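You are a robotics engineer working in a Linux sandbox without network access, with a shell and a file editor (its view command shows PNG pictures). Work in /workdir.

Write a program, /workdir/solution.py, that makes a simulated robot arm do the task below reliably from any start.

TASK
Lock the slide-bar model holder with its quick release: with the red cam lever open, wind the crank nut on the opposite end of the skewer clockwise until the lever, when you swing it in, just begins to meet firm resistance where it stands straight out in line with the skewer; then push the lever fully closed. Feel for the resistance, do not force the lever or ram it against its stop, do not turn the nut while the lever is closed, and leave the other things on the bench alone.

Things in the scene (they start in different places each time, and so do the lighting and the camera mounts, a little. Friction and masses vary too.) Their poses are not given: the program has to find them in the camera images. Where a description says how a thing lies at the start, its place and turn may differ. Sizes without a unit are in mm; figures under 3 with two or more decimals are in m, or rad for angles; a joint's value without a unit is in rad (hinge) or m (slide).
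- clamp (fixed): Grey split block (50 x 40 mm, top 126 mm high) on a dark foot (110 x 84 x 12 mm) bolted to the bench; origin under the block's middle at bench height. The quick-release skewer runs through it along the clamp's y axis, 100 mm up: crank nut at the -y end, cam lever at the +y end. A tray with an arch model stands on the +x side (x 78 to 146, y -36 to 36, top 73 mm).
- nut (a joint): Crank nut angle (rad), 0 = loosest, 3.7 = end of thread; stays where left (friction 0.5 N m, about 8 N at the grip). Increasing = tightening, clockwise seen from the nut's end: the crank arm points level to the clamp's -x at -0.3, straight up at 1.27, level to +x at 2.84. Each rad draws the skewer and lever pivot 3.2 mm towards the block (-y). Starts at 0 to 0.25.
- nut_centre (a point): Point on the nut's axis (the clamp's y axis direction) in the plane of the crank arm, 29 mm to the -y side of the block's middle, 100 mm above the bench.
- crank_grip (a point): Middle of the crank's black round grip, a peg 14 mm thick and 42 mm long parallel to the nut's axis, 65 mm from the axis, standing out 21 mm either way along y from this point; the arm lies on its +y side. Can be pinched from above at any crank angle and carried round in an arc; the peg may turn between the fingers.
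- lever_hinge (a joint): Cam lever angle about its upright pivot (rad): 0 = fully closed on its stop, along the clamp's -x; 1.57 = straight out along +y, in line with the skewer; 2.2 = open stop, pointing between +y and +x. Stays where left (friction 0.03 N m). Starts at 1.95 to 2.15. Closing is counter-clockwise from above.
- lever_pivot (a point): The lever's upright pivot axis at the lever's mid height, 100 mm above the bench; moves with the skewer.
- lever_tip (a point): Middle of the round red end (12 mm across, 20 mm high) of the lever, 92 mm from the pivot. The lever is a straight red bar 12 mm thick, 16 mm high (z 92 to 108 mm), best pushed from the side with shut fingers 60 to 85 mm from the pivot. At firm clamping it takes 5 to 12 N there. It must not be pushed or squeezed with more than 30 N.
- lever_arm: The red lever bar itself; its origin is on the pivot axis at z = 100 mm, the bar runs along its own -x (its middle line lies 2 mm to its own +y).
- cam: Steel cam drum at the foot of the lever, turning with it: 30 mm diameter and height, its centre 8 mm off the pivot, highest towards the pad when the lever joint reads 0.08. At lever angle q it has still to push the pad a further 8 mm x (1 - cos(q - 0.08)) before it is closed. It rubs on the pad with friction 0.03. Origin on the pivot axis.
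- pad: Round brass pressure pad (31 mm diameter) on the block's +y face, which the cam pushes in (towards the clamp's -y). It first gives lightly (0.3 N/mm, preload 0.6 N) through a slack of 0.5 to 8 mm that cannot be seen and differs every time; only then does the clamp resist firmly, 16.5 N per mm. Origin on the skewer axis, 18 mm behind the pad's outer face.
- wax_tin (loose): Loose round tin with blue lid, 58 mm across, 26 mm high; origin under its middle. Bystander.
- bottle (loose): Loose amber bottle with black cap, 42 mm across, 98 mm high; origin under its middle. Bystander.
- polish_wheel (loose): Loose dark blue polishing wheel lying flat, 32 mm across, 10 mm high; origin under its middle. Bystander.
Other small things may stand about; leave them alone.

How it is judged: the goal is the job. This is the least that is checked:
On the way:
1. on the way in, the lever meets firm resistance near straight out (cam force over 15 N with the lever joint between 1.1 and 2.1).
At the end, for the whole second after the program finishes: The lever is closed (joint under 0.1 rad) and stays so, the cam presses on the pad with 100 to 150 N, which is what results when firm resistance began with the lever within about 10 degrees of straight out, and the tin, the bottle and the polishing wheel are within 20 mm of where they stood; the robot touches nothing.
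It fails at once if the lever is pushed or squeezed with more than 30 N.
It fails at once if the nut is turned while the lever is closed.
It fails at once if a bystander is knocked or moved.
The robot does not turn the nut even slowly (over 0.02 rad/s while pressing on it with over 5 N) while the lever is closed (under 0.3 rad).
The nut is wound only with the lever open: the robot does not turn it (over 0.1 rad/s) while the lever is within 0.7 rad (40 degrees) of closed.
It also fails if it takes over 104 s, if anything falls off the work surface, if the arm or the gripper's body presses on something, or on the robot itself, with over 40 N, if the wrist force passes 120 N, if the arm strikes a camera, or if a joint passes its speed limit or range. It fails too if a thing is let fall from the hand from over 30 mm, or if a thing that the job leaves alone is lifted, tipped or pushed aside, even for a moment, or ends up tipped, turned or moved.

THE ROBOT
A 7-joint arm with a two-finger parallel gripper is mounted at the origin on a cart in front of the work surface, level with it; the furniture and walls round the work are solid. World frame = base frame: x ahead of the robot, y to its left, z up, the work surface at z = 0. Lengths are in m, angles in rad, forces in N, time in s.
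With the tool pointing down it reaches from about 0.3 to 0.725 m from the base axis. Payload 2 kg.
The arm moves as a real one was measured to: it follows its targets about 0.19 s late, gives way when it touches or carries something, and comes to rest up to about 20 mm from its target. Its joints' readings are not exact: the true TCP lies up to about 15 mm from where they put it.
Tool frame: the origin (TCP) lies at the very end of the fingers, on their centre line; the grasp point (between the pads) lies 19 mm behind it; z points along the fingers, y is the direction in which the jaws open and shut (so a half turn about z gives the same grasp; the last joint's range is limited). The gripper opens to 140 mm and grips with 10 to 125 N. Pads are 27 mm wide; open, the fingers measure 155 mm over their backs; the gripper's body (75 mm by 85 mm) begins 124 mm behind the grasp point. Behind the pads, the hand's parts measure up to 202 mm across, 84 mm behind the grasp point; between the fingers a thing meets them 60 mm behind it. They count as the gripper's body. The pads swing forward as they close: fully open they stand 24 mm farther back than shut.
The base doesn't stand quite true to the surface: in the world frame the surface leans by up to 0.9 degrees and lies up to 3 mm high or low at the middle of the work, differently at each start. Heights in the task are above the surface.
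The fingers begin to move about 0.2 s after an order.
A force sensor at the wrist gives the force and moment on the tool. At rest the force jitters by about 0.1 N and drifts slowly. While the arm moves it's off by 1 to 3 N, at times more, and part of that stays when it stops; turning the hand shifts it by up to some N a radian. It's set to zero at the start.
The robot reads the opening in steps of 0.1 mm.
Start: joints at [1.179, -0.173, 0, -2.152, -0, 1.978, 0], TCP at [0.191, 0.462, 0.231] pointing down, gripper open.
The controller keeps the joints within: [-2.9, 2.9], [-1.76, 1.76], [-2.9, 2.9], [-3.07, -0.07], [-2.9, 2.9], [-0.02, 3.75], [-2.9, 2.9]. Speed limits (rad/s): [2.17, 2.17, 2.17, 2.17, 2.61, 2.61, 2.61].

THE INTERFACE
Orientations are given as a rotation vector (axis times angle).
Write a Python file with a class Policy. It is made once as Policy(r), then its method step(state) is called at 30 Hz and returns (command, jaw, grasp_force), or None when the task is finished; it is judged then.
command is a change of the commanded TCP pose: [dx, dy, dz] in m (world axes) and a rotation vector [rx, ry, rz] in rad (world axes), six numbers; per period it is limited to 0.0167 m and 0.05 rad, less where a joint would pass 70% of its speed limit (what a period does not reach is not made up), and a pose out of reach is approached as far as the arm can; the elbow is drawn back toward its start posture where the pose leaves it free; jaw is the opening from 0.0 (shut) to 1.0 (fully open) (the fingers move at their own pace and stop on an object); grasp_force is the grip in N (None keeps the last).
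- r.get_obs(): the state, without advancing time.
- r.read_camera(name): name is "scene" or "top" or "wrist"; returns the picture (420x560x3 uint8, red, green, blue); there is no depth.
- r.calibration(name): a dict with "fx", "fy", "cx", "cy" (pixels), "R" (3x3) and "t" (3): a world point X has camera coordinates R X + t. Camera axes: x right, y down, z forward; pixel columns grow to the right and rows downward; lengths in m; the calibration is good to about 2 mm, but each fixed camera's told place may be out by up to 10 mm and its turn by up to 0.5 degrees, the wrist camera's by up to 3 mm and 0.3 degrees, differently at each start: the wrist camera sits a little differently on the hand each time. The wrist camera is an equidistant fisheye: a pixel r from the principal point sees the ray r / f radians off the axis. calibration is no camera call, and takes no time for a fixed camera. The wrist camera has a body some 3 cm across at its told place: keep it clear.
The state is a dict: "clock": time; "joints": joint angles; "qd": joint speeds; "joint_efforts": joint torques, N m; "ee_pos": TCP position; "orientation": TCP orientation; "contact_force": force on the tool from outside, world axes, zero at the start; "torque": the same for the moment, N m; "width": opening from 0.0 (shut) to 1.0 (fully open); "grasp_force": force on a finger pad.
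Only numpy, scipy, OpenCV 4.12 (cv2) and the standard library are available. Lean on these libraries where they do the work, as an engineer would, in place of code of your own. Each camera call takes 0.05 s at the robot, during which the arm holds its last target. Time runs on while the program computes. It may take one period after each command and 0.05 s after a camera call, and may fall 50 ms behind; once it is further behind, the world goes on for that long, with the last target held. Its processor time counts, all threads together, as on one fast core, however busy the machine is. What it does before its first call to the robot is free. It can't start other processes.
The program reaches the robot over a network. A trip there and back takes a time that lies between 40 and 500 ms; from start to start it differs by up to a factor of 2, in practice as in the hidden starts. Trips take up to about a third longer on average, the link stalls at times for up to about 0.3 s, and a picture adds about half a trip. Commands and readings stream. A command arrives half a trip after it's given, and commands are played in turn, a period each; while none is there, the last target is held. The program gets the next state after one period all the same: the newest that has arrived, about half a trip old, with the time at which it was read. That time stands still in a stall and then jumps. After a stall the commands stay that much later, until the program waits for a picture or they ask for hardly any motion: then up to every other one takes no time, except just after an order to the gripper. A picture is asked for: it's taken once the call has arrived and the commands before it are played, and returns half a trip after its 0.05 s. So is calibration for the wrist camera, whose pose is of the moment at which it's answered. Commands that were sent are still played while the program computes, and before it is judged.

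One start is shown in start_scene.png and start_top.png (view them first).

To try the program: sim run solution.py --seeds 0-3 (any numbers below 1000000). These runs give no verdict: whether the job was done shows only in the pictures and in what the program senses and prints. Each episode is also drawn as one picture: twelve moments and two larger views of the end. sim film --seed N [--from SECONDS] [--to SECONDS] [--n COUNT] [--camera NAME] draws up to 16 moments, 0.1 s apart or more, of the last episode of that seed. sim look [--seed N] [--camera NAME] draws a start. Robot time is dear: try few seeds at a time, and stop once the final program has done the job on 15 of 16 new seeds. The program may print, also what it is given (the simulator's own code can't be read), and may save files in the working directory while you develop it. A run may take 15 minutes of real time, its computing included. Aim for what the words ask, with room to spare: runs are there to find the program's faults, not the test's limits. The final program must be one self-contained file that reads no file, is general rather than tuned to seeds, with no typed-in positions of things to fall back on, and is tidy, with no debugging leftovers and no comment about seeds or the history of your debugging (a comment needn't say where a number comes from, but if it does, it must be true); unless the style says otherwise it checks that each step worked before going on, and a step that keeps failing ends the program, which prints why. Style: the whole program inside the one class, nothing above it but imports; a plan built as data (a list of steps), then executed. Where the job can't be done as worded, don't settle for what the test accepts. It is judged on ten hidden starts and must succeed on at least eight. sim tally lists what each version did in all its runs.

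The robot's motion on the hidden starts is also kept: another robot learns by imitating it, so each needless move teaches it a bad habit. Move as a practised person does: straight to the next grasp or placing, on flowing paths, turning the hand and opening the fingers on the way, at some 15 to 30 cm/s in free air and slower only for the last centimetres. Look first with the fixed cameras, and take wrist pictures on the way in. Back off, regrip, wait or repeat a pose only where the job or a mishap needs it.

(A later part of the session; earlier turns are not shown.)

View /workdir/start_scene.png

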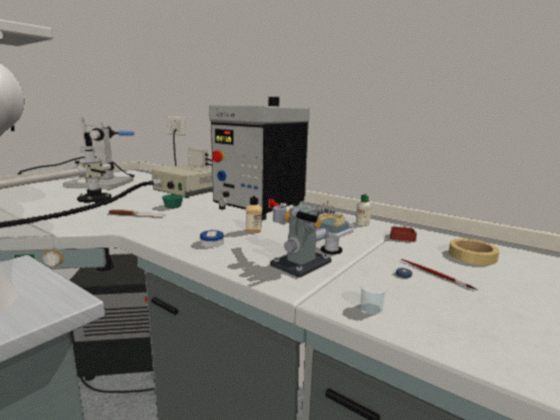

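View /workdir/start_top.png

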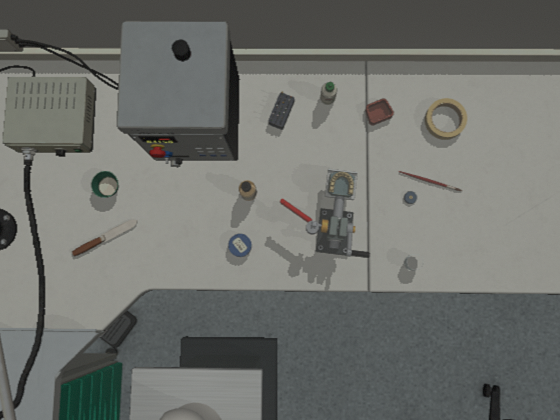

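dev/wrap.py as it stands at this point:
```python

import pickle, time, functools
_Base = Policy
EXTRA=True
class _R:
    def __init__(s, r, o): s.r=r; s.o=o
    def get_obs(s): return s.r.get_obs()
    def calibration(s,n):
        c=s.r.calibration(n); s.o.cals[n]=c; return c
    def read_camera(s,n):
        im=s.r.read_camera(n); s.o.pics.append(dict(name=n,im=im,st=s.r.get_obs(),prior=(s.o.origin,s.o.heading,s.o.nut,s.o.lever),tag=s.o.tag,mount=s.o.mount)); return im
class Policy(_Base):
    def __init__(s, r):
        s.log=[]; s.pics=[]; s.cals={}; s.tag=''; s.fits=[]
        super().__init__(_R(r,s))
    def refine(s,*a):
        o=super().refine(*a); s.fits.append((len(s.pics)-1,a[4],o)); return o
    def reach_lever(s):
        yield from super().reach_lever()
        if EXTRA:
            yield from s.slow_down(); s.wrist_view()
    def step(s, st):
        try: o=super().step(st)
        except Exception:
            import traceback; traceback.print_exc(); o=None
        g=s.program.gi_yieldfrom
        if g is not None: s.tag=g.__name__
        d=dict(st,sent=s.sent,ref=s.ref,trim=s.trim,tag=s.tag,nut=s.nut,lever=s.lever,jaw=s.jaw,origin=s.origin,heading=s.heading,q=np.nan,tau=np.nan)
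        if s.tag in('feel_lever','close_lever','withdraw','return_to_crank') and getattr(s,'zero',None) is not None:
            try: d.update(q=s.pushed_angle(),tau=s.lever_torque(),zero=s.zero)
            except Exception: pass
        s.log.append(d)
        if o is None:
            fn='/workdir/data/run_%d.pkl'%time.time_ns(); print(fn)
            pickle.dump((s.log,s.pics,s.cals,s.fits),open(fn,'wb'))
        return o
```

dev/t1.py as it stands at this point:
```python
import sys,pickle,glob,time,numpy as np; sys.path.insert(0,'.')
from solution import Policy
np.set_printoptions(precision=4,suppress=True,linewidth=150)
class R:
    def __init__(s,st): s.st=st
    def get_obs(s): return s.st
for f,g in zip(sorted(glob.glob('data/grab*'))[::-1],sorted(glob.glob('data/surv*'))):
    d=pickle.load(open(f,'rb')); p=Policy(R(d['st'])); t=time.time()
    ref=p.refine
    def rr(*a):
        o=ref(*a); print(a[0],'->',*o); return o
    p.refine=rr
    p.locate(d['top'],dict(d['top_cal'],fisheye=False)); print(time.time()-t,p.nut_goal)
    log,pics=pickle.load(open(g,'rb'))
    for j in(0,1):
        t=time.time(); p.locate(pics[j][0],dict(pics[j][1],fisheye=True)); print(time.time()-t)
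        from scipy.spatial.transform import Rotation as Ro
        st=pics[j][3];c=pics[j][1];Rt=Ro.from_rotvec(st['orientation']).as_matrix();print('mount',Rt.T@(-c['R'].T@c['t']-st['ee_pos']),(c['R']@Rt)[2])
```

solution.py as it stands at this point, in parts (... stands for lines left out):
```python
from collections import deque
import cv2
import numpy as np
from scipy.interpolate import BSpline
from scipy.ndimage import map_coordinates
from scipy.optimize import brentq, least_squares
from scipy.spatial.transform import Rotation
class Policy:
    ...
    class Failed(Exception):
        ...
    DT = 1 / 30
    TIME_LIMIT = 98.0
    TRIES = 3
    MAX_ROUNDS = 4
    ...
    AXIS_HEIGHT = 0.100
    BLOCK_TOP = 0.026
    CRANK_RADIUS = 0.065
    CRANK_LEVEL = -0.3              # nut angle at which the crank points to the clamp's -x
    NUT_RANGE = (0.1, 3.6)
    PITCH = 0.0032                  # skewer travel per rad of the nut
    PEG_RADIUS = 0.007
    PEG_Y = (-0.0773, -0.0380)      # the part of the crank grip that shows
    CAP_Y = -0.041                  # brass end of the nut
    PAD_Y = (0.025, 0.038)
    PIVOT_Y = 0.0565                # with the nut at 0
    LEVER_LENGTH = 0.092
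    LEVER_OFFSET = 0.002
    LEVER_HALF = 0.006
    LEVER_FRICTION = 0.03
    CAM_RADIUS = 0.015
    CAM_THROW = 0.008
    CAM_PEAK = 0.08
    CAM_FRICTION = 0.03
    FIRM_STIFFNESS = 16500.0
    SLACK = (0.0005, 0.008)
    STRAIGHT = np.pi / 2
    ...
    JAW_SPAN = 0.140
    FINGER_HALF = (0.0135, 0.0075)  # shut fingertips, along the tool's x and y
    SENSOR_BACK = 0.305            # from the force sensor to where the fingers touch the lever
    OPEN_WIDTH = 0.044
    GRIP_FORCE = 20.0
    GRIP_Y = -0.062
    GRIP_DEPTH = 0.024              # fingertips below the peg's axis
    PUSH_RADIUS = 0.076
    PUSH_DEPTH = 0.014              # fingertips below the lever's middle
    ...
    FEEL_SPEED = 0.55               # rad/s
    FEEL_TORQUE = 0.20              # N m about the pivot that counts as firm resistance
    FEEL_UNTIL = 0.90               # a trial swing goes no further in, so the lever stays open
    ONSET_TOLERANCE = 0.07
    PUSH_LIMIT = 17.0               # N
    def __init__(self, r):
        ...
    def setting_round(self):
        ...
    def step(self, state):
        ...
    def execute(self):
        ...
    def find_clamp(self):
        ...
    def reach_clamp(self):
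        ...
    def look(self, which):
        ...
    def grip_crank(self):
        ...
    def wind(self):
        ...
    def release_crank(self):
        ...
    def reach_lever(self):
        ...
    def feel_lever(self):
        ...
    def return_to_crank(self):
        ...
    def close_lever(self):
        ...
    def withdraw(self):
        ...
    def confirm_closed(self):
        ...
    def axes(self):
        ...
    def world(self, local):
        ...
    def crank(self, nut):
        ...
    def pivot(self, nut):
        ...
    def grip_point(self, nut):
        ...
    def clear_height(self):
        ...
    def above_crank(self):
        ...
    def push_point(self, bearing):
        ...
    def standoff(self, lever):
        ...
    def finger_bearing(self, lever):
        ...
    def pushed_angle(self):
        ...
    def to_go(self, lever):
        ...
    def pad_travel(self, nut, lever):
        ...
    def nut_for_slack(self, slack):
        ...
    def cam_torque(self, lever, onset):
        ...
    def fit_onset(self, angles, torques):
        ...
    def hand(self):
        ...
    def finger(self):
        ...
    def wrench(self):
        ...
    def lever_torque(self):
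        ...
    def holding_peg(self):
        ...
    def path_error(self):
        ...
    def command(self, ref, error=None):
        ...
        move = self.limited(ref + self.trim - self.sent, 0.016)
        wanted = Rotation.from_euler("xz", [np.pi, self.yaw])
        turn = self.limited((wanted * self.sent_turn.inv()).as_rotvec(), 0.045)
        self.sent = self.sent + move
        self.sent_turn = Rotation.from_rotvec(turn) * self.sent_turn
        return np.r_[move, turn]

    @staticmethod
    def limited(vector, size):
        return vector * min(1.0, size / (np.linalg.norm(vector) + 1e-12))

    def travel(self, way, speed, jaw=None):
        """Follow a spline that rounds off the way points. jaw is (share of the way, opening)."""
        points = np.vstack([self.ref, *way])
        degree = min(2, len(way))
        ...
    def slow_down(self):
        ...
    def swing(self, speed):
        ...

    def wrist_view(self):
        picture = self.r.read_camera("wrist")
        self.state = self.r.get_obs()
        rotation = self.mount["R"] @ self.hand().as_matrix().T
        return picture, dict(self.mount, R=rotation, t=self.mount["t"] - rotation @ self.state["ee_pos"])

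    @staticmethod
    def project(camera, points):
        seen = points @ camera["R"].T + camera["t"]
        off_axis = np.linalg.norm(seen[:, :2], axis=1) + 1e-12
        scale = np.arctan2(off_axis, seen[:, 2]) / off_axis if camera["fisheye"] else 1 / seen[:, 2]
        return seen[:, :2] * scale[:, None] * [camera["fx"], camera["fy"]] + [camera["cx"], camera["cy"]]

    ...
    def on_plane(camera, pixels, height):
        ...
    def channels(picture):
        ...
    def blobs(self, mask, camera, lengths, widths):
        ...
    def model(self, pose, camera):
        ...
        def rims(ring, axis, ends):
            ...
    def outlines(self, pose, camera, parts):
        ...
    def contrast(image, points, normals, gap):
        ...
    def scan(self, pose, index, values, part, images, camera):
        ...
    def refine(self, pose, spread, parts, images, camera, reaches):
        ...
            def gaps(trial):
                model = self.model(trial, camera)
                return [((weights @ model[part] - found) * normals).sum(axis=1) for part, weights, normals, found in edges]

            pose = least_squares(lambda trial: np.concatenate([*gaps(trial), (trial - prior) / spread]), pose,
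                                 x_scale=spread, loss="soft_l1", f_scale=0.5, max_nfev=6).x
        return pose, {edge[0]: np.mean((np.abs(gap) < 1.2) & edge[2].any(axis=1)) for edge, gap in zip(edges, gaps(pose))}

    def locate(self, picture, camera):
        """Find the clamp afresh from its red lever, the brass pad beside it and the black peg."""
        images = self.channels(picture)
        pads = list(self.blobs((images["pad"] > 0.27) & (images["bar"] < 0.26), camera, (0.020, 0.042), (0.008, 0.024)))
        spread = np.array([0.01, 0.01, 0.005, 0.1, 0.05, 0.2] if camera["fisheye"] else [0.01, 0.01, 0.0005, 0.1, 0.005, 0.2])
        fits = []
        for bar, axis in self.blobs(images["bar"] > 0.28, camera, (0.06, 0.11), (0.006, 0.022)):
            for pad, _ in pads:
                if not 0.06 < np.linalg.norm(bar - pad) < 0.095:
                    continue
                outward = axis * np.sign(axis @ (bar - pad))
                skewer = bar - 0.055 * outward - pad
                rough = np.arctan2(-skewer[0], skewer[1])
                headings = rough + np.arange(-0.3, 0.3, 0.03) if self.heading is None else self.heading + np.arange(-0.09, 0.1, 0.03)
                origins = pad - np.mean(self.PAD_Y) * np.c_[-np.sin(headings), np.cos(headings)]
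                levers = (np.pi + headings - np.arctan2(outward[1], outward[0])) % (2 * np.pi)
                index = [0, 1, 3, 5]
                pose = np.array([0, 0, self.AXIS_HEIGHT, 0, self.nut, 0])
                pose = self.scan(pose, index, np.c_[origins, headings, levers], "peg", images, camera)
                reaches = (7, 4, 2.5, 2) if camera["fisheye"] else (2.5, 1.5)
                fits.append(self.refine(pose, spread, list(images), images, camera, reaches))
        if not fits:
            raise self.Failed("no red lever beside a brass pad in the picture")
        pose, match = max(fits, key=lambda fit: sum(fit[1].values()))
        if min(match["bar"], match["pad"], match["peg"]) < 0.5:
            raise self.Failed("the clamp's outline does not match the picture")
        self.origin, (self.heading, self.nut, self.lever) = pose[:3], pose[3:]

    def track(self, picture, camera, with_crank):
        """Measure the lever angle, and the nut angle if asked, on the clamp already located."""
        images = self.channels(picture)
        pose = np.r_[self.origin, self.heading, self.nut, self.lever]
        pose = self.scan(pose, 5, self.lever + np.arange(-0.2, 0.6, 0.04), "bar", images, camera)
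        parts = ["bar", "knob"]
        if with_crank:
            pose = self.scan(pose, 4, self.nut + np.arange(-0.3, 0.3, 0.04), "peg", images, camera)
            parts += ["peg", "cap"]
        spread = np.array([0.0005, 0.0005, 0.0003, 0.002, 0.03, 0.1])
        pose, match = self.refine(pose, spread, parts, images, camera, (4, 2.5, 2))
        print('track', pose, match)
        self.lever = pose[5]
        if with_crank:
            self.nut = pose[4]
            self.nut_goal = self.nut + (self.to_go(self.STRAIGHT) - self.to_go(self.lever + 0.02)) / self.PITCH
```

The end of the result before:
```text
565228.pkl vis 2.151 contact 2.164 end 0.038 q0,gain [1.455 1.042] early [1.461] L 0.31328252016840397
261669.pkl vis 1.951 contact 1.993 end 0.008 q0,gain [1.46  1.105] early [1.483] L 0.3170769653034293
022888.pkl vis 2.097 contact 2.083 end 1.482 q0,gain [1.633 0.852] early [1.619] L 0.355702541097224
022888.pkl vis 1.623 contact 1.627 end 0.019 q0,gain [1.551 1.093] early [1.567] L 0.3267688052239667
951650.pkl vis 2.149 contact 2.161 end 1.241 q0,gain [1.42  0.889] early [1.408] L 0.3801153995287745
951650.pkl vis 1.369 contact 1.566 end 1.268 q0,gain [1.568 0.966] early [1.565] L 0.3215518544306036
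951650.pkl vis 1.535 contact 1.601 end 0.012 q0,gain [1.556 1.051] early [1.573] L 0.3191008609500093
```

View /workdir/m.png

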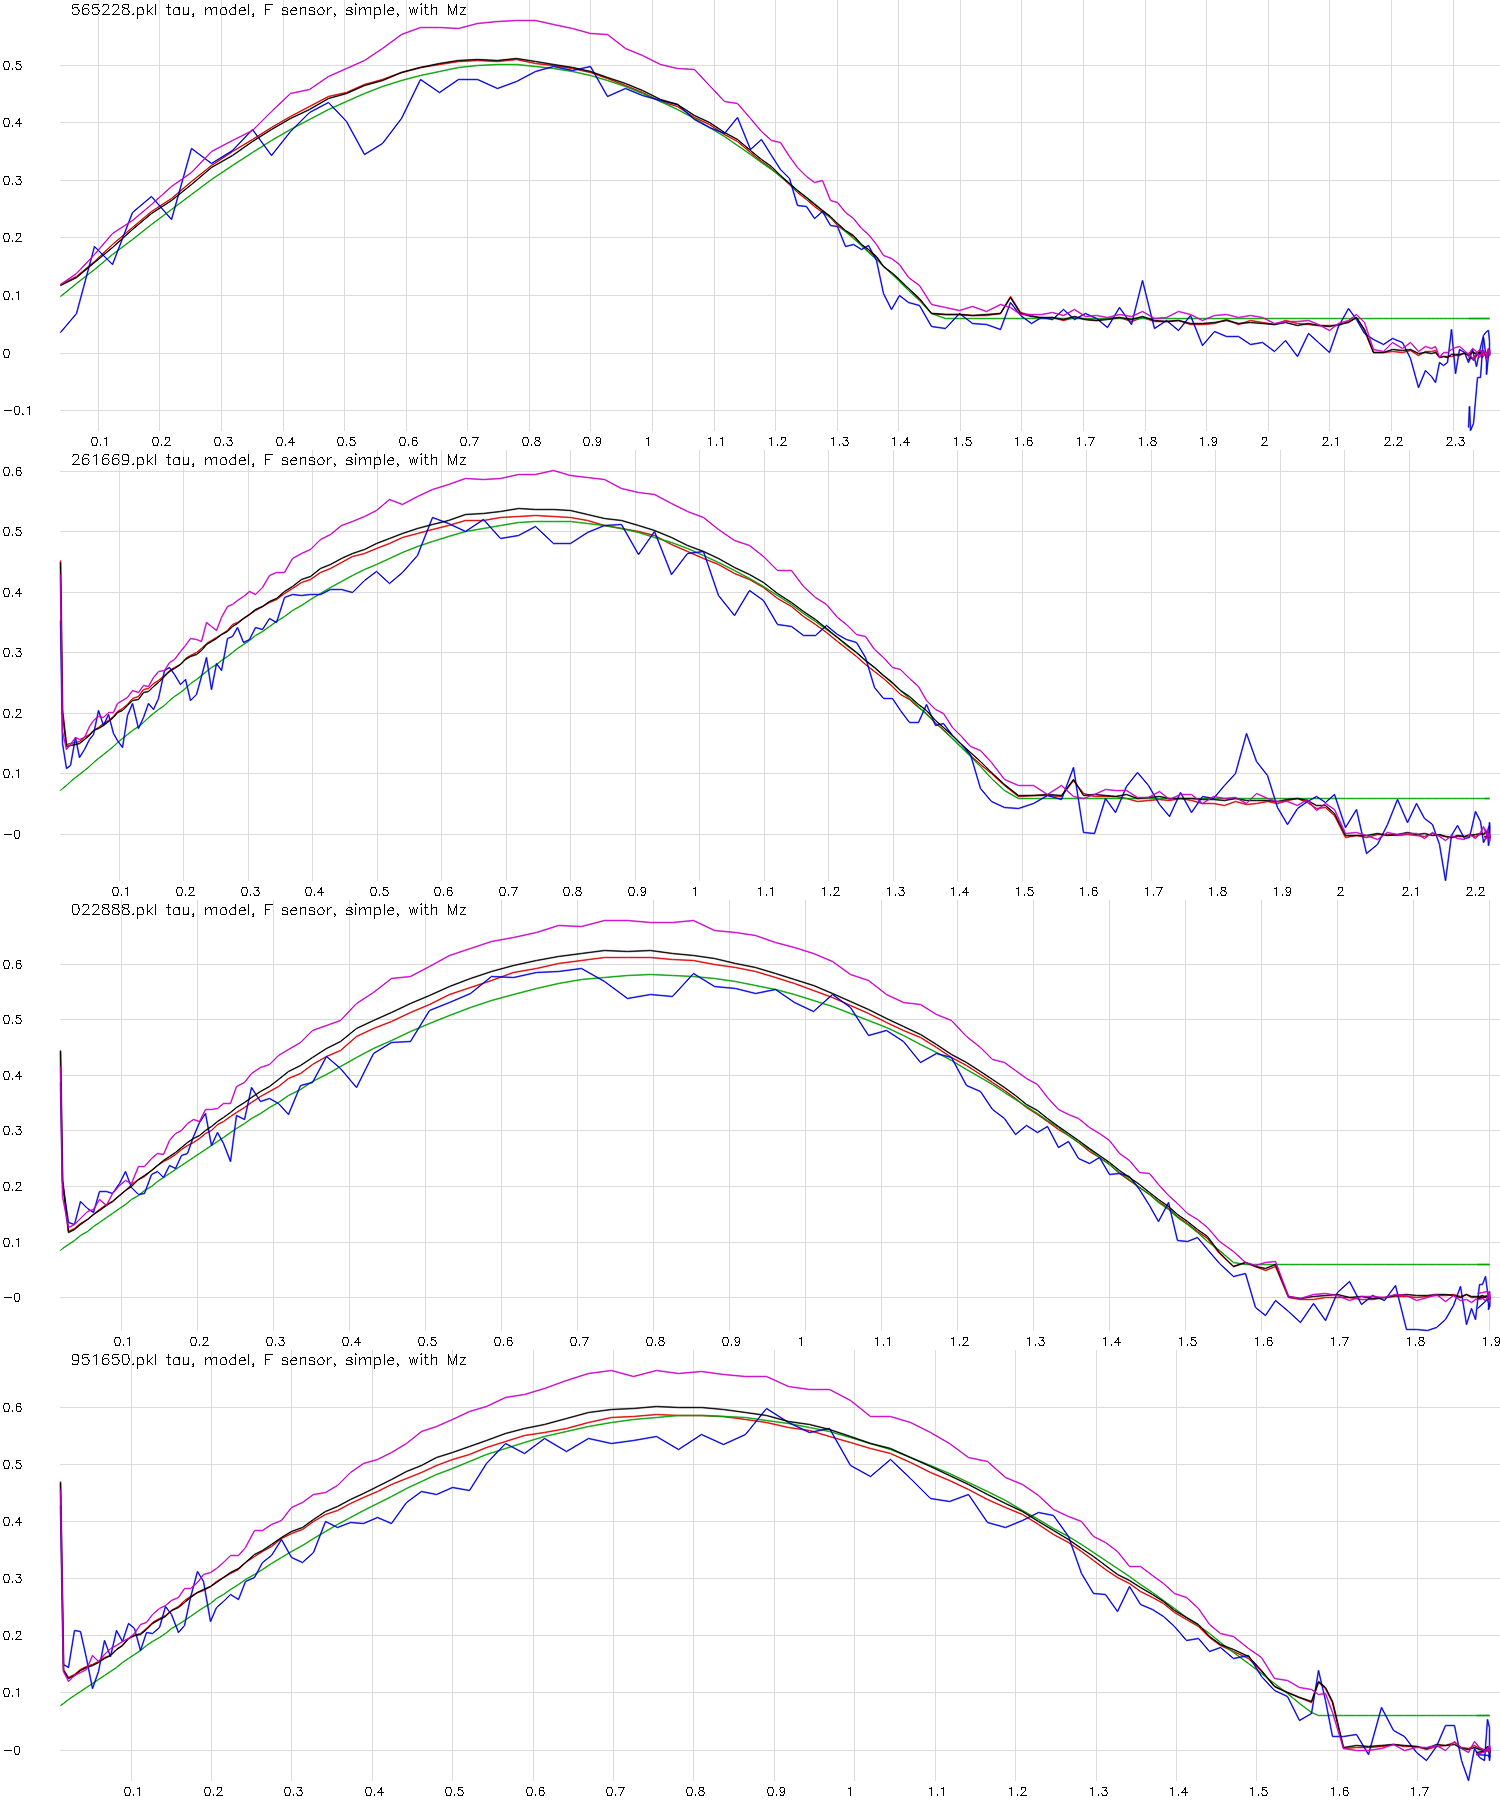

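```bash
cd /workdir; mkdir -p looks; time (for s in $(seq 100 123); do f=$(sim look --seed $s --camera top | awk '{print $2}'); cp $f looks/$s.png; done); python3 -c "
import cv2,numpy as np
ims=[cv2.imread(f'looks/{s}.png')[100:320,130:430] for s in range(100,124)]
cv2.imwrite('m.png',np.vstack([np.hstack(ims[i:i+6]) for i in range(0,24,6)]))"
```

View /workdir/m.png

```text

real	1m44.136s
user	0m1.115s
sys	0m0.279s
```

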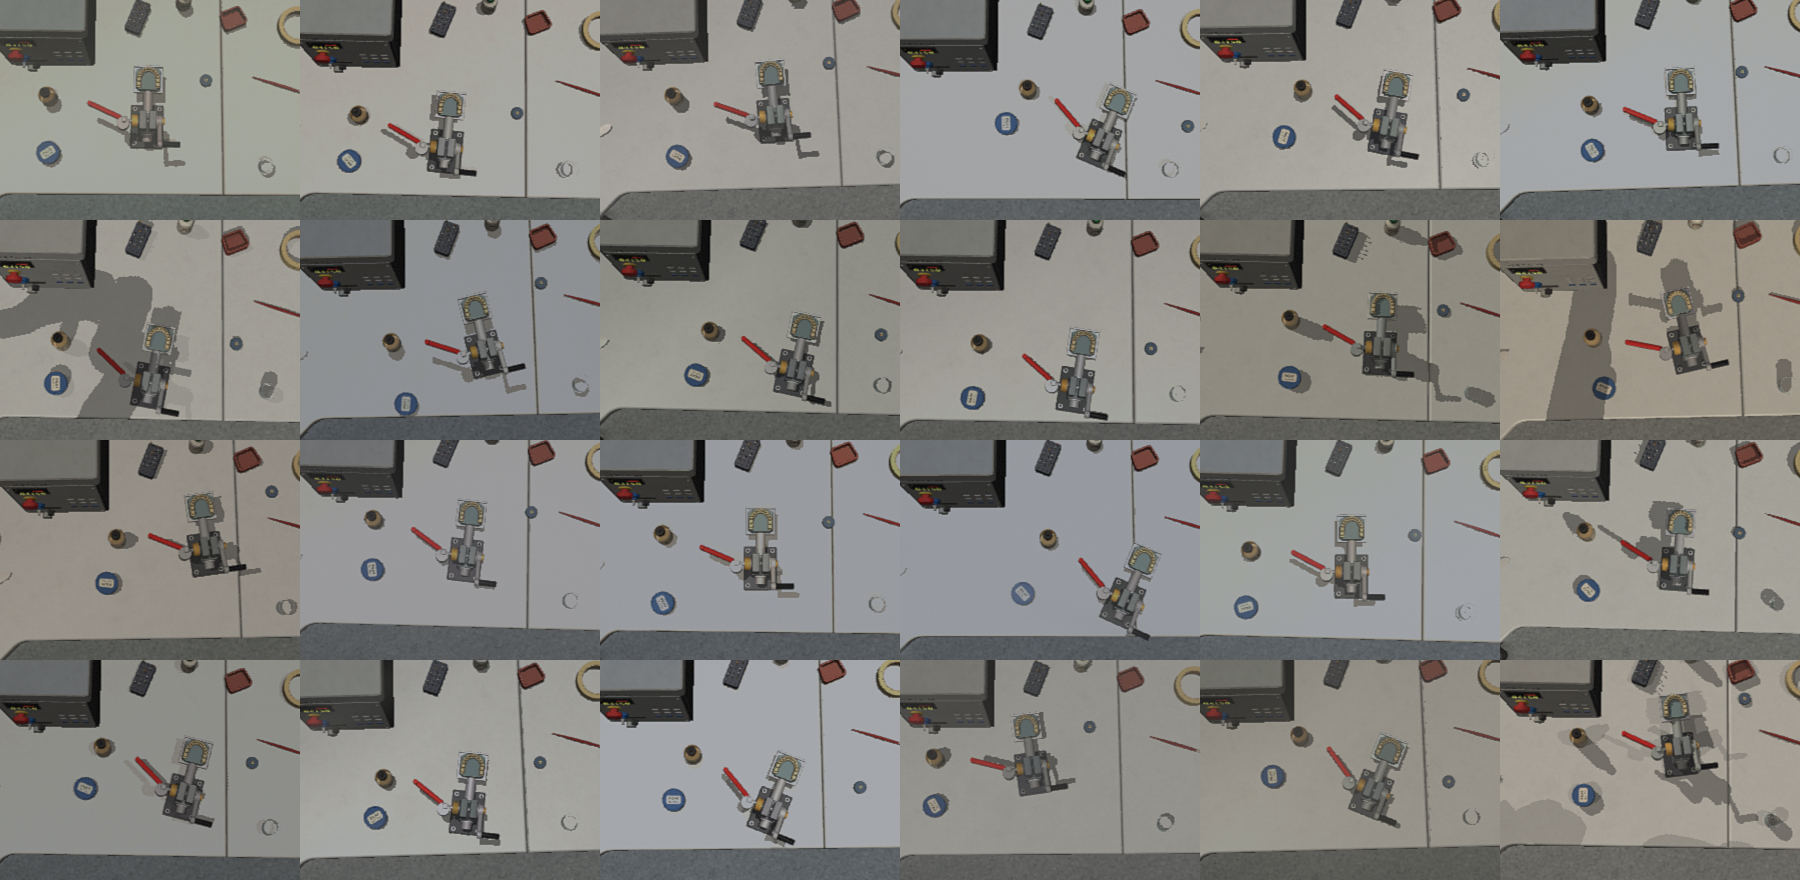

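```bash
cd /workdir; python3 - <<'E'
old=open('solution.py').read()
vision=old[old.index('    @staticmethod\n    def project'):old.index('    def locate(')]
head='''from collections import Counter, deque

import cv2
import numpy as np
from scipy.interpolate import BSpline
from scipy.ndimage import map_coordinates
from scipy.optimize import least_squares
from scipy.spatial.transform import Rotation


class Policy:
    """Locks the quick release.

    The nut is first wound to suit the middle of the pad's unknown slack. The lever is then
    swung in, feeling for the angle at which firm resistance begins (the "onset"). If that is
    straight out, the same stroke goes on to close it; if not, the lever is let back, the nut is
    corrected by what the cam's shape calls for, and the lever is felt again.

    Lengths are in m. "Local" points are in the clamp's axes, measured from the point of the
    skewer axis in the middle of the block. At the clamp the hand keeps one heading (jaws across
    the crank grip, wrist camera on the lever's side), which keeps the force sensor's offset steady.
    """

    class Failed(Exception):
        """A step did not work."""

    DT = 1 / 30
    TIME_LIMIT = 98.0
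    TRIES = 3                       # failures of one step that end the program
    MAX_CORRECTIONS = 3

    # The mechanism.
    AXIS_HEIGHT = 0.100
    BLOCK_TOP = 0.026
    CRANK_RADIUS = 0.065
    CRANK_LEVEL = -0.3              # nut angle at which the crank points to the clamp's -x
    NUT_RANGE = (0.1, 3.62)
    PITCH = 0.0032                  # skewer travel per rad of the nut
    PEG_RADIUS = 0.007
    PEG_Y = (-0.0773, -0.0380)      # the part of the crank grip that shows
    CAP_Y = -0.041                  # brass end of the nut
    PAD_Y = (0.025, 0.038)
    PIVOT_Y = 0.0565                # with the nut at 0
    LEVER_LENGTH = 0.092
    LEVER_OFFSET = 0.002
    LEVER_HALF = 0.006
    CAM_RADIUS = 0.015
    CAM_THROW = 0.008
    CAM_PEAK = 0.08
    CAM_FRICTION = 0.03
    FIRM_STIFFNESS = 16500.0        # N/m
    SLACK = (0.0005, 0.008)
    STRAIGHT = np.pi / 2
    LEAST_OPEN = 0.8                # the nut is not touched with the lever further in than this
    MOST_CLOSED = 0.06              # the lever counts as closed up to this angle

    # The hand.
    JAW_SPAN = 0.140
    CRANK_JAW = 0.044 / JAW_SPAN
    VIEW_JAW = 0.75
    GRIP_FORCE = 20.0
    GRIP_Y = -0.061
    GRIP_DEPTH = 0.024              # fingertips below the peg's axis
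    GRIP_ROLL = 1.12                # the peg rolls on the pads, so the hand rises and sinks further
    FINGER_HALF = (0.0075, 0.0135)  # shut fingertips, along the clamp's x and y
    PUSH_OFFSET = 0.0045            # the fingers meet the lever this far along the tool's x
    PUSH_RADIUS = 0.076
    PUSH_DEPTH = 0.014              # fingertips below the lever's middle
    SENSOR_BACK = 0.318             # from where the fingers meet the lever to the force sensor
    BUMP_LIMIT = 20.0               # N, moving through free air
    CRANK_LIMIT = 45.0              # N
    LEVER_LIMIT = 18.0              # N

    # Feeling the lever. Torques are about its pivot, in N m.
    FEEL_SPEED = 0.55               # rad/s
    FEEL_UNTIL = 0.74               # a trial swing is commanded no further in than this
    TOUCH_TORQUE = 0.028
    FREE_TORQUE = 0.06              # swinging the lever against friction and the light spring
    FIRM_TORQUE = 0.19
    REST_PAST_ONSET = 0.02          # let go, the lever comes back to this near the onset
    ONSET_TOLERANCE = (0.07, 0.10)  # on the first swing, and after a correction

    def __init__(self, r):
        self.r = r
        self.state = r.get_obs()
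        self.fresh = True                           # whether the state is newer than the last one
        self.mount = None                           # the wrist camera in the tool frame

        self.origin, self.heading = None, None      # the clamp's pose
        self.nut, self.lever = 0.12, 2.05           # mid-range values, until they are seen
        self.slack = self.SLACK                     # bounds on the pad's slack
        self.corrections = 0
        self.crank_centre = None                    # centre of the hand's arc while it winds
        self.bearing = None                         # commanded bearing of the fingers from the pivot
        self.finger_shift = 0.0                     # correction to the fingers' local x
        self.unloaded = deque(maxlen=6)             # sensor moments just before the lever is touched

        self.jaw = self.state["width"]
        self.ref = self.state["ee_pos"].copy()      # where the TCP should be
        self.trail = deque([self.ref] * 20, maxlen=20)
        self.trim = np.zeros(3)                     # added to ref against the arm's friction
        self.sent, self.sent_turn = self.ref, self.hand()
        x_axis = self.hand().apply([1, 0, 0])
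        self.yaw = np.arctan2(x_axis[1], x_axis[0])

        self.crank_steps = [self.grip_crank, self.wind, self.release_crank]
        self.lever_steps = [self.reach_lever, self.feel_lever]
        self.plan = [self.find_clamp, self.reach_clamp, self.survey_clamp,
                     *self.crank_steps, *self.lever_steps,
                     self.close_lever, self.withdraw, self.confirm_closed]
        look_again = [self.rise, self.return_to_crank, self.look]
        self.recovery = {                           # what comes before another try at a failed step
            self.survey_clamp: [self.rise],
            self.read_setting: [self.rise],
            self.look: [self.rise],
            self.grip_crank: look_again,
            self.wind: [self.release_crank, *look_again, self.grip_crank],
            self.reach_lever: look_again,
            self.feel_lever: [self.leave_lever, self.look, self.reach_lever],
            self.close_lever: [self.leave_lever, self.look, *self.lever_steps],
            self.confirm_closed: [self.reach_lever, self.close_lever, self.withdraw],
        }
        self.program = self.execute()

    # ------------------------------------------------------------------ execution

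    def step(self, state):
        self.fresh = state["clock"] > self.state["clock"]
        self.state = state
        if state["clock"] > self.TIME_LIMIT:
            print("Stopped: out of time.")
            return None
        command = next(self.program, None)
        return None if command is None else (command, self.jaw, self.GRIP_FORCE)

    def execute(self):
        """Run the plan. A step yields commands and may return further steps, which come next."""
        failures = Counter()
        while self.plan:
            action = self.plan.pop(0)
            try:
                self.plan[:0] = (yield from action()) or []
            except self.Failed as failure:
                print(f"{action.__name__} failed: {failure}.")
                failures[action] += 1
                if failures[action] == self.TRIES:
                    print(f"Stopped: {action.__name__} keeps failing.")
                    return
                self.plan[:0] = [*self.recovery.get(action, []), action]
        print("The quick release is locked.")

    # ------------------------------------------------------------------ steps

    def find_clamp(self):
        self.locate(self.r.read_camera("top"), dict(self.r.calibration("top"), fisheye=False))
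        wrist = self.r.calibration("wrist")
        self.mount = dict(wrist, R=wrist["R"] @ self.hand().as_matrix(),
                          t=wrist["R"] @ self.state["ee_pos"] + wrist["t"], fisheye=True)
        yield self.command(self.ref)

    def reach_clamp(self):
        """Swing round the base to above the crank, turning the hand on the way."""
        goal = self.view_point(0.100)
        middle = (self.ref + goal) / 2
        middle[:2] *= 1.1 * np.linalg.norm(goal[:2]) / np.linalg.norm(middle[:2])
        middle[2] = self.ref[2] + 0.08
        self.jaw = self.VIEW_JAW
        yield from self.travel([middle, goal + [0, 0, 0.07], goal], 0.29)

    def survey_clamp(self):
        self.locate(*(yield from self.wrist_view()))

    def grip_crank(self):
        if self.lever < self.LEAST_OPEN:
            raise self.Failed("the lever is not open")
        goal = self.world(self.crank(self.nut) + [0, self.GRIP_Y, -self.GRIP_DEPTH])
        self.jaw = self.CRANK_JAW
        yield from self.travel([goal + [0, 0, 0.065], goal + [0, 0, 0.04], goal], 0.15)
        for _ in range(5):
            yield self.command(self.ref, self.path_error())
        self.jaw = 0.0
        for _ in range(45):
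            yield self.command(self.ref)
            if self.state["grasp_force"] > 0.5 * self.GRIP_FORCE:
                break
        if not self.holding_peg():
            raise self.Failed("the crank grip is not between the fingers")

    def wind(self):
        """Carry the peg round. The command leads along the tangent by what the arm gives way."""
        self.crank_centre = self.state["ee_pos"] - self.hand_arc(self.nut)
        self.trim = self.sent - self.state["ee_pos"]
        goal, angle = self.nut_goal(), self.nut
        sense = np.sign(goal - angle)
        lead, speed = 0.0, 0.0
        underway = deque(maxlen=12)                 # steps commanded but not yet to be seen
        history = deque([self.nut], maxlen=7)
        for _ in range(300):
            self.follow_nut()
            history.append(self.nut)
            if not self.holding_peg():
                raise self.Failed("the crank grip slipped out")
            if np.linalg.norm(self.state["contact_force"]) > self.CRANK_LIMIT:
                raise self.Failed("the crank is jammed")
            run_on = history[-1] - history[0]
            if sense * (goal - self.nut - 0.85 * run_on) < 0.02:
                return
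            left = max(sense * (goal - angle), 0.0)
            speed = min(speed + 3.0 * self.DT, 1.2, np.sqrt(3.0 * left))
            underway.append(min(speed * self.DT, left))
            angle += sense * underway[-1]
            behind = (sense * (angle - self.nut) - sum(underway)) * self.CRANK_RADIUS
            if lead < 0.015:
                lead += 0.06 * self.DT
            elif self.fresh:
                lead = min(lead + 1.2 * self.DT * (behind if left > 1e-6 else max(behind, 0.010)), 0.045)
            tangent = self.axes().apply(self.crank(angle + sense * np.pi / 2)) / self.CRANK_RADIUS
            yield self.command(self.crank_centre + self.hand_arc(angle) + lead * tangent)
        raise self.Failed("the nut did not reach its setting")

    def release_crank(self):
        """Take the load off the arm while the fingers open."""
        self.jaw = self.CRANK_JAW
        self.trim = np.zeros(3)
        start, rest = self.sent, self.state["ee_pos"]
        for tick in range(1, 45):
            yield self.command(start + (rest - start) * min(tick / 4, 1.0))
            if self.state["width"] * self.JAW_SPAN > 2 * self.PEG_RADIUS + 0.002:
                return
            self.follow_nut()
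        raise self.Failed("the fingers did not open")

    def reach_lever(self):
        """Hop over the block to the open side of the lever, shutting the fingers on the way."""
        self.bearing = self.finger_bearing(self.lever_at_most() + 0.33)
        self.unloaded.clear()
        goal = self.push_point(self.bearing)
        lift = np.r_[self.ref[:2], max(self.clear_height() + 0.01, self.ref[2])]
        way = [(self.ref + 2 * lift) / 3, lift, np.r_[goal[:2], self.clear_height()], goal]
        yield from self.travel(way, 0.19, jaw=(0.35, 0.0))

    def feel_lever(self):
        """Swing the lever in until it resists firmly, and decide whether the nut is right."""
        samples = yield from self.trial_swing()
        angles, torques = np.transpose(samples)
        if np.median(torques[-8:]) < self.TOUCH_TORQUE:
            raise self.Failed("the fingers did not meet the lever")
        firm = torques > self.FREE_TORQUE + 0.05
        if firm.sum() < 3:
            print(f"Nut at {self.nut:.2f} rad: no firm resistance.")
            self.lever = angles[-1]
            least = self.pad_travel(self.nut, self.lever)
            self.slack = least, max(self.slack[1], least + 0.002)
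            return self.correction([self.leave_lever, self.look, *self.crank_steps])
        onset = self.onset_from(angles[firm], torques[firm])
        print(f"Nut at {self.nut:.2f} rad: firm resistance begins with the lever at {onset:.2f} rad.")
        self.note_onset(onset)
        if abs(onset - self.STRAIGHT) < self.ONSET_TOLERANCE[self.corrections > 0]:
            return []
        return self.correction([self.leave_lever, self.read_setting])

    def correction(self, steps):
        self.corrections += 1
        if self.corrections > self.MAX_CORRECTIONS:
            raise self.Failed("the resistance cannot be set to begin straight out")
        return [*steps, *self.lever_steps]

    def trial_swing(self):
        """Returns the lever angles and torques of a swing that ends at firm resistance."""
        samples, touched, held = [], False, 0
        while held < 15:
            going = self.bearing > self.finger_bearing(self.FEEL_UNTIL)
            held += not going
            yield self.swing(self.FEEL_SPEED * going)
            if not self.fresh:
                continue
            samples.append(self.feel())
            angles, torques = np.transpose(samples[-3:])
            if not touched and len(samples) > 6 and torques[1:].min() > self.TOUCH_TORQUE:
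                # The first touch, on a lever whose angle was seen, tells where the fingers truly are.
                touched, early = True, angles[:2].mean() - self.lever
                if self.corrections == 0 and abs(early) < 0.06:
                    self.finger_shift -= early * self.PUSH_RADIUS / np.sin(self.lever)
            if touched and torques.min() > self.FIRM_TORQUE:
                break
        return samples

    def leave_lever(self):
        """Let the cam ease the lever back against the fingers, then hop back to the crank."""
        eased = self.finger_bearing(self.lever_at_most() + 0.25)
        arc = [self.push_point(bearing) for bearing in np.linspace(self.bearing, eased, 4)[1:]]
        goal = self.view_point(0.075)
        way = [*arc, arc[-1] + [0, 0, 0.03], np.r_[arc[-1][:2], goal[2] + 0.005], goal]
        yield from self.travel(way, 0.17, jaw=(0.5, self.CRANK_JAW))

    def read_setting(self):
        """The lever has come to rest at the onset, so seeing it refines what was felt."""
        felt = self.lever
        yield from self.look()
        if abs(self.lever - felt) < 0.12:
            self.finger_shift += (self.lever - felt) * (self.PUSH_RADIUS - self.FINGER_HALF[1])
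            self.note_onset(self.lever + self.REST_PAST_ONSET)
        return self.crank_steps if abs(self.nut_goal() - self.nut) > 0.06 else []

    def look(self):
        self.nut, self.lever = self.measure(*(yield from self.wrist_view()), with_crank=True)

    def close_lever(self):
        """Push the lever home, slowing down so that it only just feels its stop."""
        lightest, speed = np.inf, self.FEEL_SPEED
        for _ in range(300):
            left = self.bearing - self.finger_bearing(0.0)
            speed = min(speed + 1.5 * self.DT, np.clip(1.8 * (left + 0.10), 0.15, 0.85))
            yield self.swing(speed)
            angle, torque = self.feel()
            if angle < 0.10:
                lightest = min(lightest, max(torque, 0.1))
                if torque > lightest + 0.10:
                    self.lever = 0.0
                    return
            if angle < -0.15:
                break
        raise self.Failed("the lever's stop was not felt")

    def withdraw(self):
        away = self.push_point(self.finger_bearing(0.25))
        way = [away, away + [0, 0, 0.04], away + [0, 0, 0.11]]
        yield from self.travel(way, 0.16, jaw=(0.45, self.VIEW_JAW))

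    def confirm_closed(self):
        _, self.lever = self.measure(*(yield from self.wrist_view()), with_crank=False)
        if self.lever > self.MOST_CLOSED:
            raise self.Failed(f"the lever stands at {self.lever:.2f} rad")

    def rise(self):
        self.ref, self.trim = self.sent, np.zeros(3)
        self.jaw = max(self.jaw, self.CRANK_JAW)
        goal = np.r_[self.state["ee_pos"][:2], max(self.state["ee_pos"][2] + 0.02, self.clear_height())]
        yield from self.travel([self.state["ee_pos"], goal], 0.10, guarded=False)

    def return_to_crank(self):
        yield from self.travel([self.view_point(0.075)], 0.15)

    # ------------------------------------------------------------------ the mechanism

    def axes(self):
        return Rotation.from_euler("z", self.heading)

    def world(self, local):
        return self.origin + self.axes().apply(local)

    def crank(self, nut):
        """The peg's local offset from the skewer axis."""
        angle = nut - self.CRANK_LEVEL
        return self.CRANK_RADIUS * np.array([-np.cos(angle), 0.0, np.sin(angle)])

    def hand_arc(self, nut):
        return self.axes().apply(self.crank(nut) * [1, 1, self.GRIP_ROLL])

    def pivot(self, nut):
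        return np.array([0.0, self.PIVOT_Y - self.PITCH * nut, 0.0])

    def clear_height(self):
        """Fingertip height that passes over the block and the crank."""
        return self.origin[2] + max(self.BLOCK_TOP, self.crank(self.nut)[2] + 0.010) + 0.025

    def view_point(self, height):
        """A place on the way down to the crank from which the wrist camera sees the whole clamp."""
        point = self.world([self.crank(self.nut)[0], self.GRIP_Y + 0.022, height])
        return np.r_[point[:2], max(point[2], self.clear_height() + 0.01)]

    def push_point(self, bearing):
        """The TCP's place for the fingers to stand at this bearing from the pivot."""
        around = self.PUSH_RADIUS * np.array([-np.cos(bearing), np.sin(bearing), 0.0])
        return self.world(self.pivot(self.nut) + around + [0, self.PUSH_OFFSET, -self.PUSH_DEPTH])

    def standoff(self, lever):
        """How far the shut fingers' centre is from the line through the pivot as they touch the bar."""
        return self.LEVER_OFFSET + self.LEVER_HALF + np.abs([np.sin(lever), np.cos(lever)]) @ self.FINGER_HALF

    def finger_bearing(self, lever):
        return lever + np.arcsin(self.standoff(lever) / self.PUSH_RADIUS)

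    def to_go(self, lever):
        """How much further the cam pushes the pad from this lever angle to its peak."""
        return self.CAM_THROW * (1 - np.cos(lever - self.CAM_PEAK))

    def lever_with(self, to_go):
        return self.CAM_PEAK + np.arccos(np.clip(1 - to_go / self.CAM_THROW, -1, 1))

    def pad_travel(self, nut, lever):
        reach = self.CAM_RADIUS + self.CAM_THROW - self.to_go(lever)
        return self.PAD_Y[1] - (self.pivot(nut)[1] - reach)

    def note_onset(self, onset):
        self.lever = onset - self.REST_PAST_ONSET
        self.slack = (self.pad_travel(self.nut, onset),) * 2

    def nut_goal(self):
        """The nut angle that takes up the expected slack with the lever straight out."""
        return np.clip((np.mean(self.slack) - self.pad_travel(0.0, self.STRAIGHT)) / self.PITCH, *self.NUT_RANGE)

    def lever_at_most(self):
        """Tightening pushes an open lever out to the onset, so it may have moved since it was seen."""
        if self.lever < self.FEEL_UNTIL / 2:
            return self.lever
        onset = self.lever_with(self.pad_travel(self.nut, self.CAM_PEAK) - self.slack[0])
        return min(max(self.lever, onset), 2.2)

    def onset_from(self, angles, torques):
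        """The onset that accounts for torques felt at lever angles beyond it."""
        turn = angles - self.CAM_PEAK
        arm = (self.CAM_THROW * np.sin(turn)
               + self.CAM_FRICTION * (self.CAM_RADIUS + self.CAM_THROW * np.cos(turn)))
        squeeze = (torques - self.FREE_TORQUE) / arm / self.FIRM_STIFFNESS
        return self.lever_with(np.median(self.to_go(angles) + squeeze))

    # ------------------------------------------------------------------ touch

    def hand(self):
        return Rotation.from_rotvec(self.state["orientation"])

    def holding_peg(self):
        return abs(self.state["width"] * self.JAW_SPAN - 2 * self.PEG_RADIUS) < 0.005

    def follow_nut(self):
        """Read the nut angle off the hand that holds the peg."""
        if self.holding_peg():
            x, _, z = self.axes().inv().apply(self.state["ee_pos"] - self.crank_centre)
            self.nut = np.arctan2(x, z / self.GRIP_ROLL) + np.pi / 2 + self.CRANK_LEVEL

    def fingers(self):
        """The shut fingers' local x and y from the pivot, at the lever's height."""
        point = self.state["ee_pos"] + self.hand().apply([self.PUSH_OFFSET, 0, -self.PUSH_DEPTH])
        return (self.axes().inv().apply(point - self.origin) - self.pivot(self.nut))[:2] + [self.finger_shift, 0]

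    def feel(self):
        """The lever angle that the fingers' place allows, and the torque with which they close it.

        The sideways force is taken from the sensor's moments, which are much the steadier.
        """
        x, y = self.fingers()
        angle = bearing = np.arctan2(x, y) + np.pi / 2
        for _ in range(6):
            angle = bearing - np.arcsin(min(self.standoff(angle) / np.hypot(x, y), 1.0))
        if len(self.unloaded) < self.unloaded.maxlen or angle > self.lever_at_most() + 0.09:
            self.unloaded.append(self.state["torque"])
        moment = self.state["torque"] - np.mean(self.unloaded, axis=0)
        force = self.axes().inv().apply(np.cross(moment, self.hand().apply([0, 0, 1]))) / self.SENSOR_BACK
        if np.linalg.norm(force) > self.LEVER_LIMIT:
            raise self.Failed("the lever resists too hard")
        corner = np.array([x, y]) - np.multiply(self.FINGER_HALF, [1, np.sign(np.cos(angle))])
        return angle, corner[1] * force[0] - corner[0] * force[1]

    # ------------------------------------------------------------------ motion

    def command(self, ref, error=None):
        """One period's command towards ref; the trim learns from the error, if one is given."""
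        self.ref = ref
        self.trail.append(ref)
        if error is not None and self.fresh:
            self.trim = np.clip(self.trim + 2.0 * self.DT * np.clip(error, -0.008, 0.008), -0.02, 0.02)
        move = self.limited(ref + self.trim - self.sent, 0.016)
        wanted = Rotation.from_euler("xz", [np.pi, self.yaw])
        turn = self.limited((wanted * self.sent_turn.inv()).as_rotvec(), 0.045)
        self.sent = self.sent + move
        self.sent_turn = Rotation.from_rotvec(turn) * self.sent_turn
        return np.r_[move, turn]

    @staticmethod
    def limited(vector, size):
        return vector * min(1.0, size / (np.linalg.norm(vector) + 1e-12))

    def path_error(self):
        """The way from the TCP to its recent path; it counts for less when the arm moves fast."""
        trail = np.array(self.trail)
        errors = trail[:-7] - self.state["ee_pos"]
        speed = np.linalg.norm(trail[-7] - trail[-13]) / (6 * self.DT)
        return errors[np.argmin(np.linalg.norm(errors, axis=1))] / (1 + (speed / 0.12) ** 2)

    def travel(self, way, speed, jaw=None, guarded=True):
        """Follow a spline that rounds off the way points. jaw is (share of the way, opening)."""
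        points = np.vstack([self.ref, *way])
        degree = min(2, len(way))
        knots = np.r_[[0] * degree, np.linspace(0, 1, len(points) - degree + 1), [1] * degree]
        path = BSpline(knots, points, degree)(np.linspace(0, 1, 200))
        along = np.r_[0, np.cumsum(np.linalg.norm(np.diff(path, axis=0), axis=1))]
        ramp = 0.25 + speed
        times = (np.arange(int((along[-1] / speed + ramp) / self.DT) + 1) + 0.5) * self.DT
        pace = np.sin(np.pi / 2 * np.minimum(np.minimum(times, times[::-1]) / ramp, 1.0)) ** 2
        start_yaw, end_yaw = self.yaw, self.heading - np.pi / 2
        for time, share in zip(times, np.cumsum(pace) / pace.sum()):
            if guarded and time > 0.8 and np.linalg.norm(self.state["contact_force"]) > self.BUMP_LIMIT:
                raise self.Failed("the hand ran into something")
            self.yaw = start_yaw + share * (end_yaw - start_yaw)
            if jaw and share > jaw[0]:
                self.jaw = jaw[1]
            point = np.array([np.interp(share * along[-1], along, column) for column in path.T])
            yield self.command(point, self.path_error())

    def swing(self, speed):
        """One period's command that carries the fingers round the pivot, towards closed.

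        The trim corrects only radius and height; along the arc the arm is left to give way.
        """
        self.bearing -= speed * self.DT
        tangent = self.axes().apply([np.sin(self.bearing), np.cos(self.bearing), 0.0])
        self.trim = self.trim - 3.0 * self.DT * tangent * (tangent @ self.trim)
        x, y = self.fingers()
        error = self.push_point(np.arctan2(x, y) + np.pi / 2) - self.state["ee_pos"]
        settled = np.linalg.norm(error) < 0.015
        return self.command(self.push_point(self.bearing), 0.6 * error if settled else None)

    # ------------------------------------------------------------------ vision

    def wrist_view(self):
        """A wrist picture with its camera, taken as soon as the arm is all but still."""
        for _ in range(4):
            for _ in range(7):
                yield self.command(self.ref, self.path_error())
            picture = self.r.read_camera("wrist")
            self.state = self.r.get_obs()
            if np.abs(self.state["qd"][:6]).max() < 0.06:
                break
        rotation = self.mount["R"] @ self.hand().as_matrix().T
        return picture, dict(self.mount, R=rotation, t=self.mount["t"] - rotation @ self.state["ee_pos"])

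'''
tail='''    def locate(self, picture, camera):
        """Find the clamp afresh from its red lever, the brass pad beside it and the black peg."""
        images = self.channels(picture)
        if camera["fisheye"]:
            spread, reaches = np.array([0.01, 0.01, 0.005, 0.1, 0.05, 0.2]), (7, 4, 2.5, 2)
        else:
            spread, reaches = np.array([0.01, 0.01, 0.0005, 0.1, 0.005, 0.2]), (2.5, 1.5)
        brass = (images["pad"] > 0.27) & (images["bar"] < 0.26)
        pads = [pad for pad, _ in self.blobs(brass, camera, (0.020, 0.042), (0.007, 0.026))]
        fits = []
        for bar, axis in self.blobs(images["bar"] > 0.28, camera, (0.06, 0.11), (0.006, 0.022)):
            for pad in pads:
                if not 0.06 < np.linalg.norm(bar - pad) < 0.095:
                    continue
                outward = axis * np.sign(axis @ (bar - pad))
                bar_angle = np.arctan2(outward[1], outward[0])
                rough = bar_angle + self.lever - np.pi
                headings = (rough + np.arange(-0.21, 0.22, 0.03) + np.pi) % (2 * np.pi) - np.pi
                origins = pad - np.mean(self.PAD_Y) * np.c_[-np.sin(headings), np.cos(headings)]
                levers = (np.pi + headings - bar_angle) % (2 * np.pi)
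                pose = np.array([0, 0, self.AXIS_HEIGHT, 0, self.nut, 0])
                pose = self.scan(pose, [0, 1, 3, 5], np.c_[origins, headings, levers], "peg", images, camera)
                fits.append(self.refine(pose, spread, list(images), images, camera, reaches))
        if not fits:
            raise self.Failed("there is no red lever beside a brass pad in the picture")
        pose, match = max(fits, key=lambda fit: sum(fit[1].values()))
        if min(match["bar"], match["pad"], match["peg"]) < 0.5:
            raise self.Failed("the clamp's outline does not match the picture")
        self.origin, (self.heading, self.nut, self.lever) = pose[:3], pose[3:]

    def measure(self, picture, camera, with_crank):
        """The nut and lever angles of the clamp already located; the nut is seen only if asked for."""
        images = self.channels(picture)
        pose = np.r_[self.origin, self.heading, self.nut, self.lever]
        pose = self.scan(pose, 5, np.arange(0.0, 2.25, 0.05), "bar", images, camera)
        parts = ["bar", "knob"]
        if with_crank:
            pose = self.scan(pose, 4, self.nut + np.arange(-0.24, 0.25, 0.04), "peg", images, camera)
            parts += ["peg", "cap"]
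        spread = np.array([0.0005, 0.0005, 0.0003, 0.002, 0.03, 0.1])
        pose, match = self.refine(pose, spread, parts, images, camera, (4, 2.5, 2))
        if min(match["bar"], match.get("peg", 1.0)) < 0.45:
            raise self.Failed("the lever or the crank grip cannot be made out")
        return pose[4:]
'''
open('solution.py','w').write(head+vision+tail)
w=open('dev/wrap.py').read()
a=w.index("    def reach_lever(s)"); b=w.index("    def step(s, st)")
w=w[:a]+"""    def feel(s):
        s.felt=super().feel(); return s.felt
"""+w[b:]
a=w.index("        if s.tag in('feel"); b=w.index("        s.log.append(d)")
w=w[:a]+"""        if s.felt: d.update(q=s.felt[0],tau=s.felt[1]); s.felt=None
        d.update(shift=s.finger_shift,slack=s.slack,goal=s.nut_goal())
"""+w[b:]
w=w.replace("s.fits=[]","s.fits=[]; s.felt=None").replace("\nEXTRA=True","")
open('dev/wrap.py','w').write(w)
E
cat > dev/t2.py <<'E'
import sys,pickle,glob,time,numpy as np,cv2; sys.path.insert(0,'.')
from solution import Policy
np.set_printoptions(precision=3,suppress=True,linewidth=150)
class R:
    def __init__(s,st): s.st=st
    def get_obs(s): return s.st
d=pickle.load(open(sorted(glob.glob('data/grab*'))[0],'rb'))
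for f in sorted(glob.glob('looks/*png'))+['start_top.png']:
    p=Policy(R(d['st'])); ref=p.refine; out=[]
    def rr(*a):
        o=ref(*a); out.append(o); return o
    p.refine=rr
    try: p.locate(cv2.imread(f)[...,::-1].copy(),dict(d['top_cal'],fisheye=False)); e=''
    except p.Failed as x: e=x
    print(f,[(o[0],np.array(list(o[1].values()))) for o in out],e)
E
python3 dev/t2.py
```

```text
looks/100.png [(array([ 0.488, -0.206,  0.1  , -0.019,  0.121,  2.009]), array([1.   , 0.167, 1.   , 0.6  , 0.688]))] 
looks/101.png [(array([ 0.425, -0.202,  0.1  , -0.043,  0.12 ,  2.098]), array([1.   , 0.6  , 1.   , 0.   , 0.562]))] 
looks/102.png [(array([ 0.499, -0.27 ,  0.1  ,  0.117,  0.121,  2.046]), array([1.   , 0.   , 1.   , 0.8  , 0.688]))] 
looks/103.png [(array([ 0.439, -0.333,  0.1  , -0.388,  0.12 ,  2.091]), array([1.   , 0.   , 1.   , 0.8  , 0.781]))] 
looks/104.png [(array([ 0.469, -0.302,  0.1  , -0.179,  0.121,  2.142]), array([1.  , 0.6 , 1.  , 1.  , 0.75]))] 
looks/105.png [(array([ 0.478, -0.29 ,  0.1  ,  0.052,  0.121,  2.035]), array([1.   , 0.333, 1.   , 0.8  , 0.5  ]))] 
looks/106.png [(array([ 0.389, -0.21 ,  0.1  , -0.209,  0.121,  2.13 ]), array([1.   , 0.25 , 1.   , 1.   , 0.844]))] 
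looks/107.png [(array([ 0.465, -0.296,  0.1  ,  0.213,  0.12 ,  2.111]), array([1.   , 0.   , 1.   , 0.4  , 0.656]))] 
looks/108.png [(array([ 0.416, -0.317,  0.1  , -0.232,  0.121,  2.077]), array([1.   , 0.8  , 1.   , 1.   , 0.781]))] 
looks/109.png [(array([ 0.378, -0.272,  0.1  , -0.157,  0.121,  2.168]), array([1.   , 1.   , 1.   , 0.8  , 0.844]))] 
looks/110.png [(array([ 0.468, -0.284,  0.1  , -0.087,  0.121,  2.007]), array([1.   , 0.167, 1.   , 1.   , 0.844]))] 
looks/111.png [(array([ 0.474, -0.303,  0.1  ,  0.202,  0.12 ,  1.976]), array([1.   , 1.   , 1.   , 1.   , 0.844]))] 
looks/112.png [(array([ 0.515, -0.35 ,  0.1  ,  0.122,  0.121,  2.091]), array([1.  , 0.  , 1.  , 0.8 , 0.75]))] 
looks/113.png [(array([ 0.496, -0.251,  0.1  , -0.158,  0.121,  2.063]), array([1.   , 0.   , 1.   , 0.2  , 0.688]))] 
looks/114.png [(array([ 0.481, -0.235,  0.1  ,  0.022,  0.121,  2.03 ]), array([1.   , 0.167, 1.   , 0.8  , 0.688]))] 
looks/115.png [(array([ 0.389, -0.388,  0.1  , -0.448,  0.12 ,  2.008]), array([1.   , 0.4  , 1.   , 1.   , 0.788]))] 
looks/116.png [(array([ 0.46 , -0.214,  0.1  , -0.033,  0.121,  2.04 ]), array([1.   , 0.667, 1.   , 1.   , 0.844]))] 
looks/117.png [(array([ 0.474, -0.276,  0.1  , -0.105,  0.121,  2.046]), array([1.   , 0.   , 1.   , 1.   , 0.688]))] 
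looks/118.png [(array([ 0.455, -0.294,  0.1  , -0.265,  0.121,  2.143]), array([1.   , 0.   , 1.   , 1.   , 0.688]))] 
looks/119.png [(array([ 0.42 , -0.253,  0.1  , -0.102,  0.121,  2.173]), array([1.   , 0.   , 0.962, 1.   , 0.562]))] 
looks/120.png [(array([ 0.421, -0.26 ,  0.1  , -0.344,  0.121,  2.15 ]), array([1.   , 0.   , 1.   , 0.8  , 0.688]))] 
looks/121.png [(array([ 0.52 , -0.171,  0.1  ,  0.125,  0.121,  1.954]), array([1.   , 0.   , 1.   , 1.   , 0.656]))] 
looks/122.png [(array([ 0.465, -0.265,  0.1  , -0.37 ,  0.121,  2.171]), array([1.   , 0.5  , 0.923, 0.8  , 0.719]))] 
looks/123.png [(array([ 0.565, -0.287,  0.1  ,  0.143,  0.121,  2.18 ]), array([1.   , 0.167, 1.   , 1.   , 0.688]))] 
start_top.png [(array([ 0.469, -0.345,  0.1  , -0.119,  0.121,  2.092]), array([1.   , 1.   , 1.   , 1.   , 0.688]))]
```

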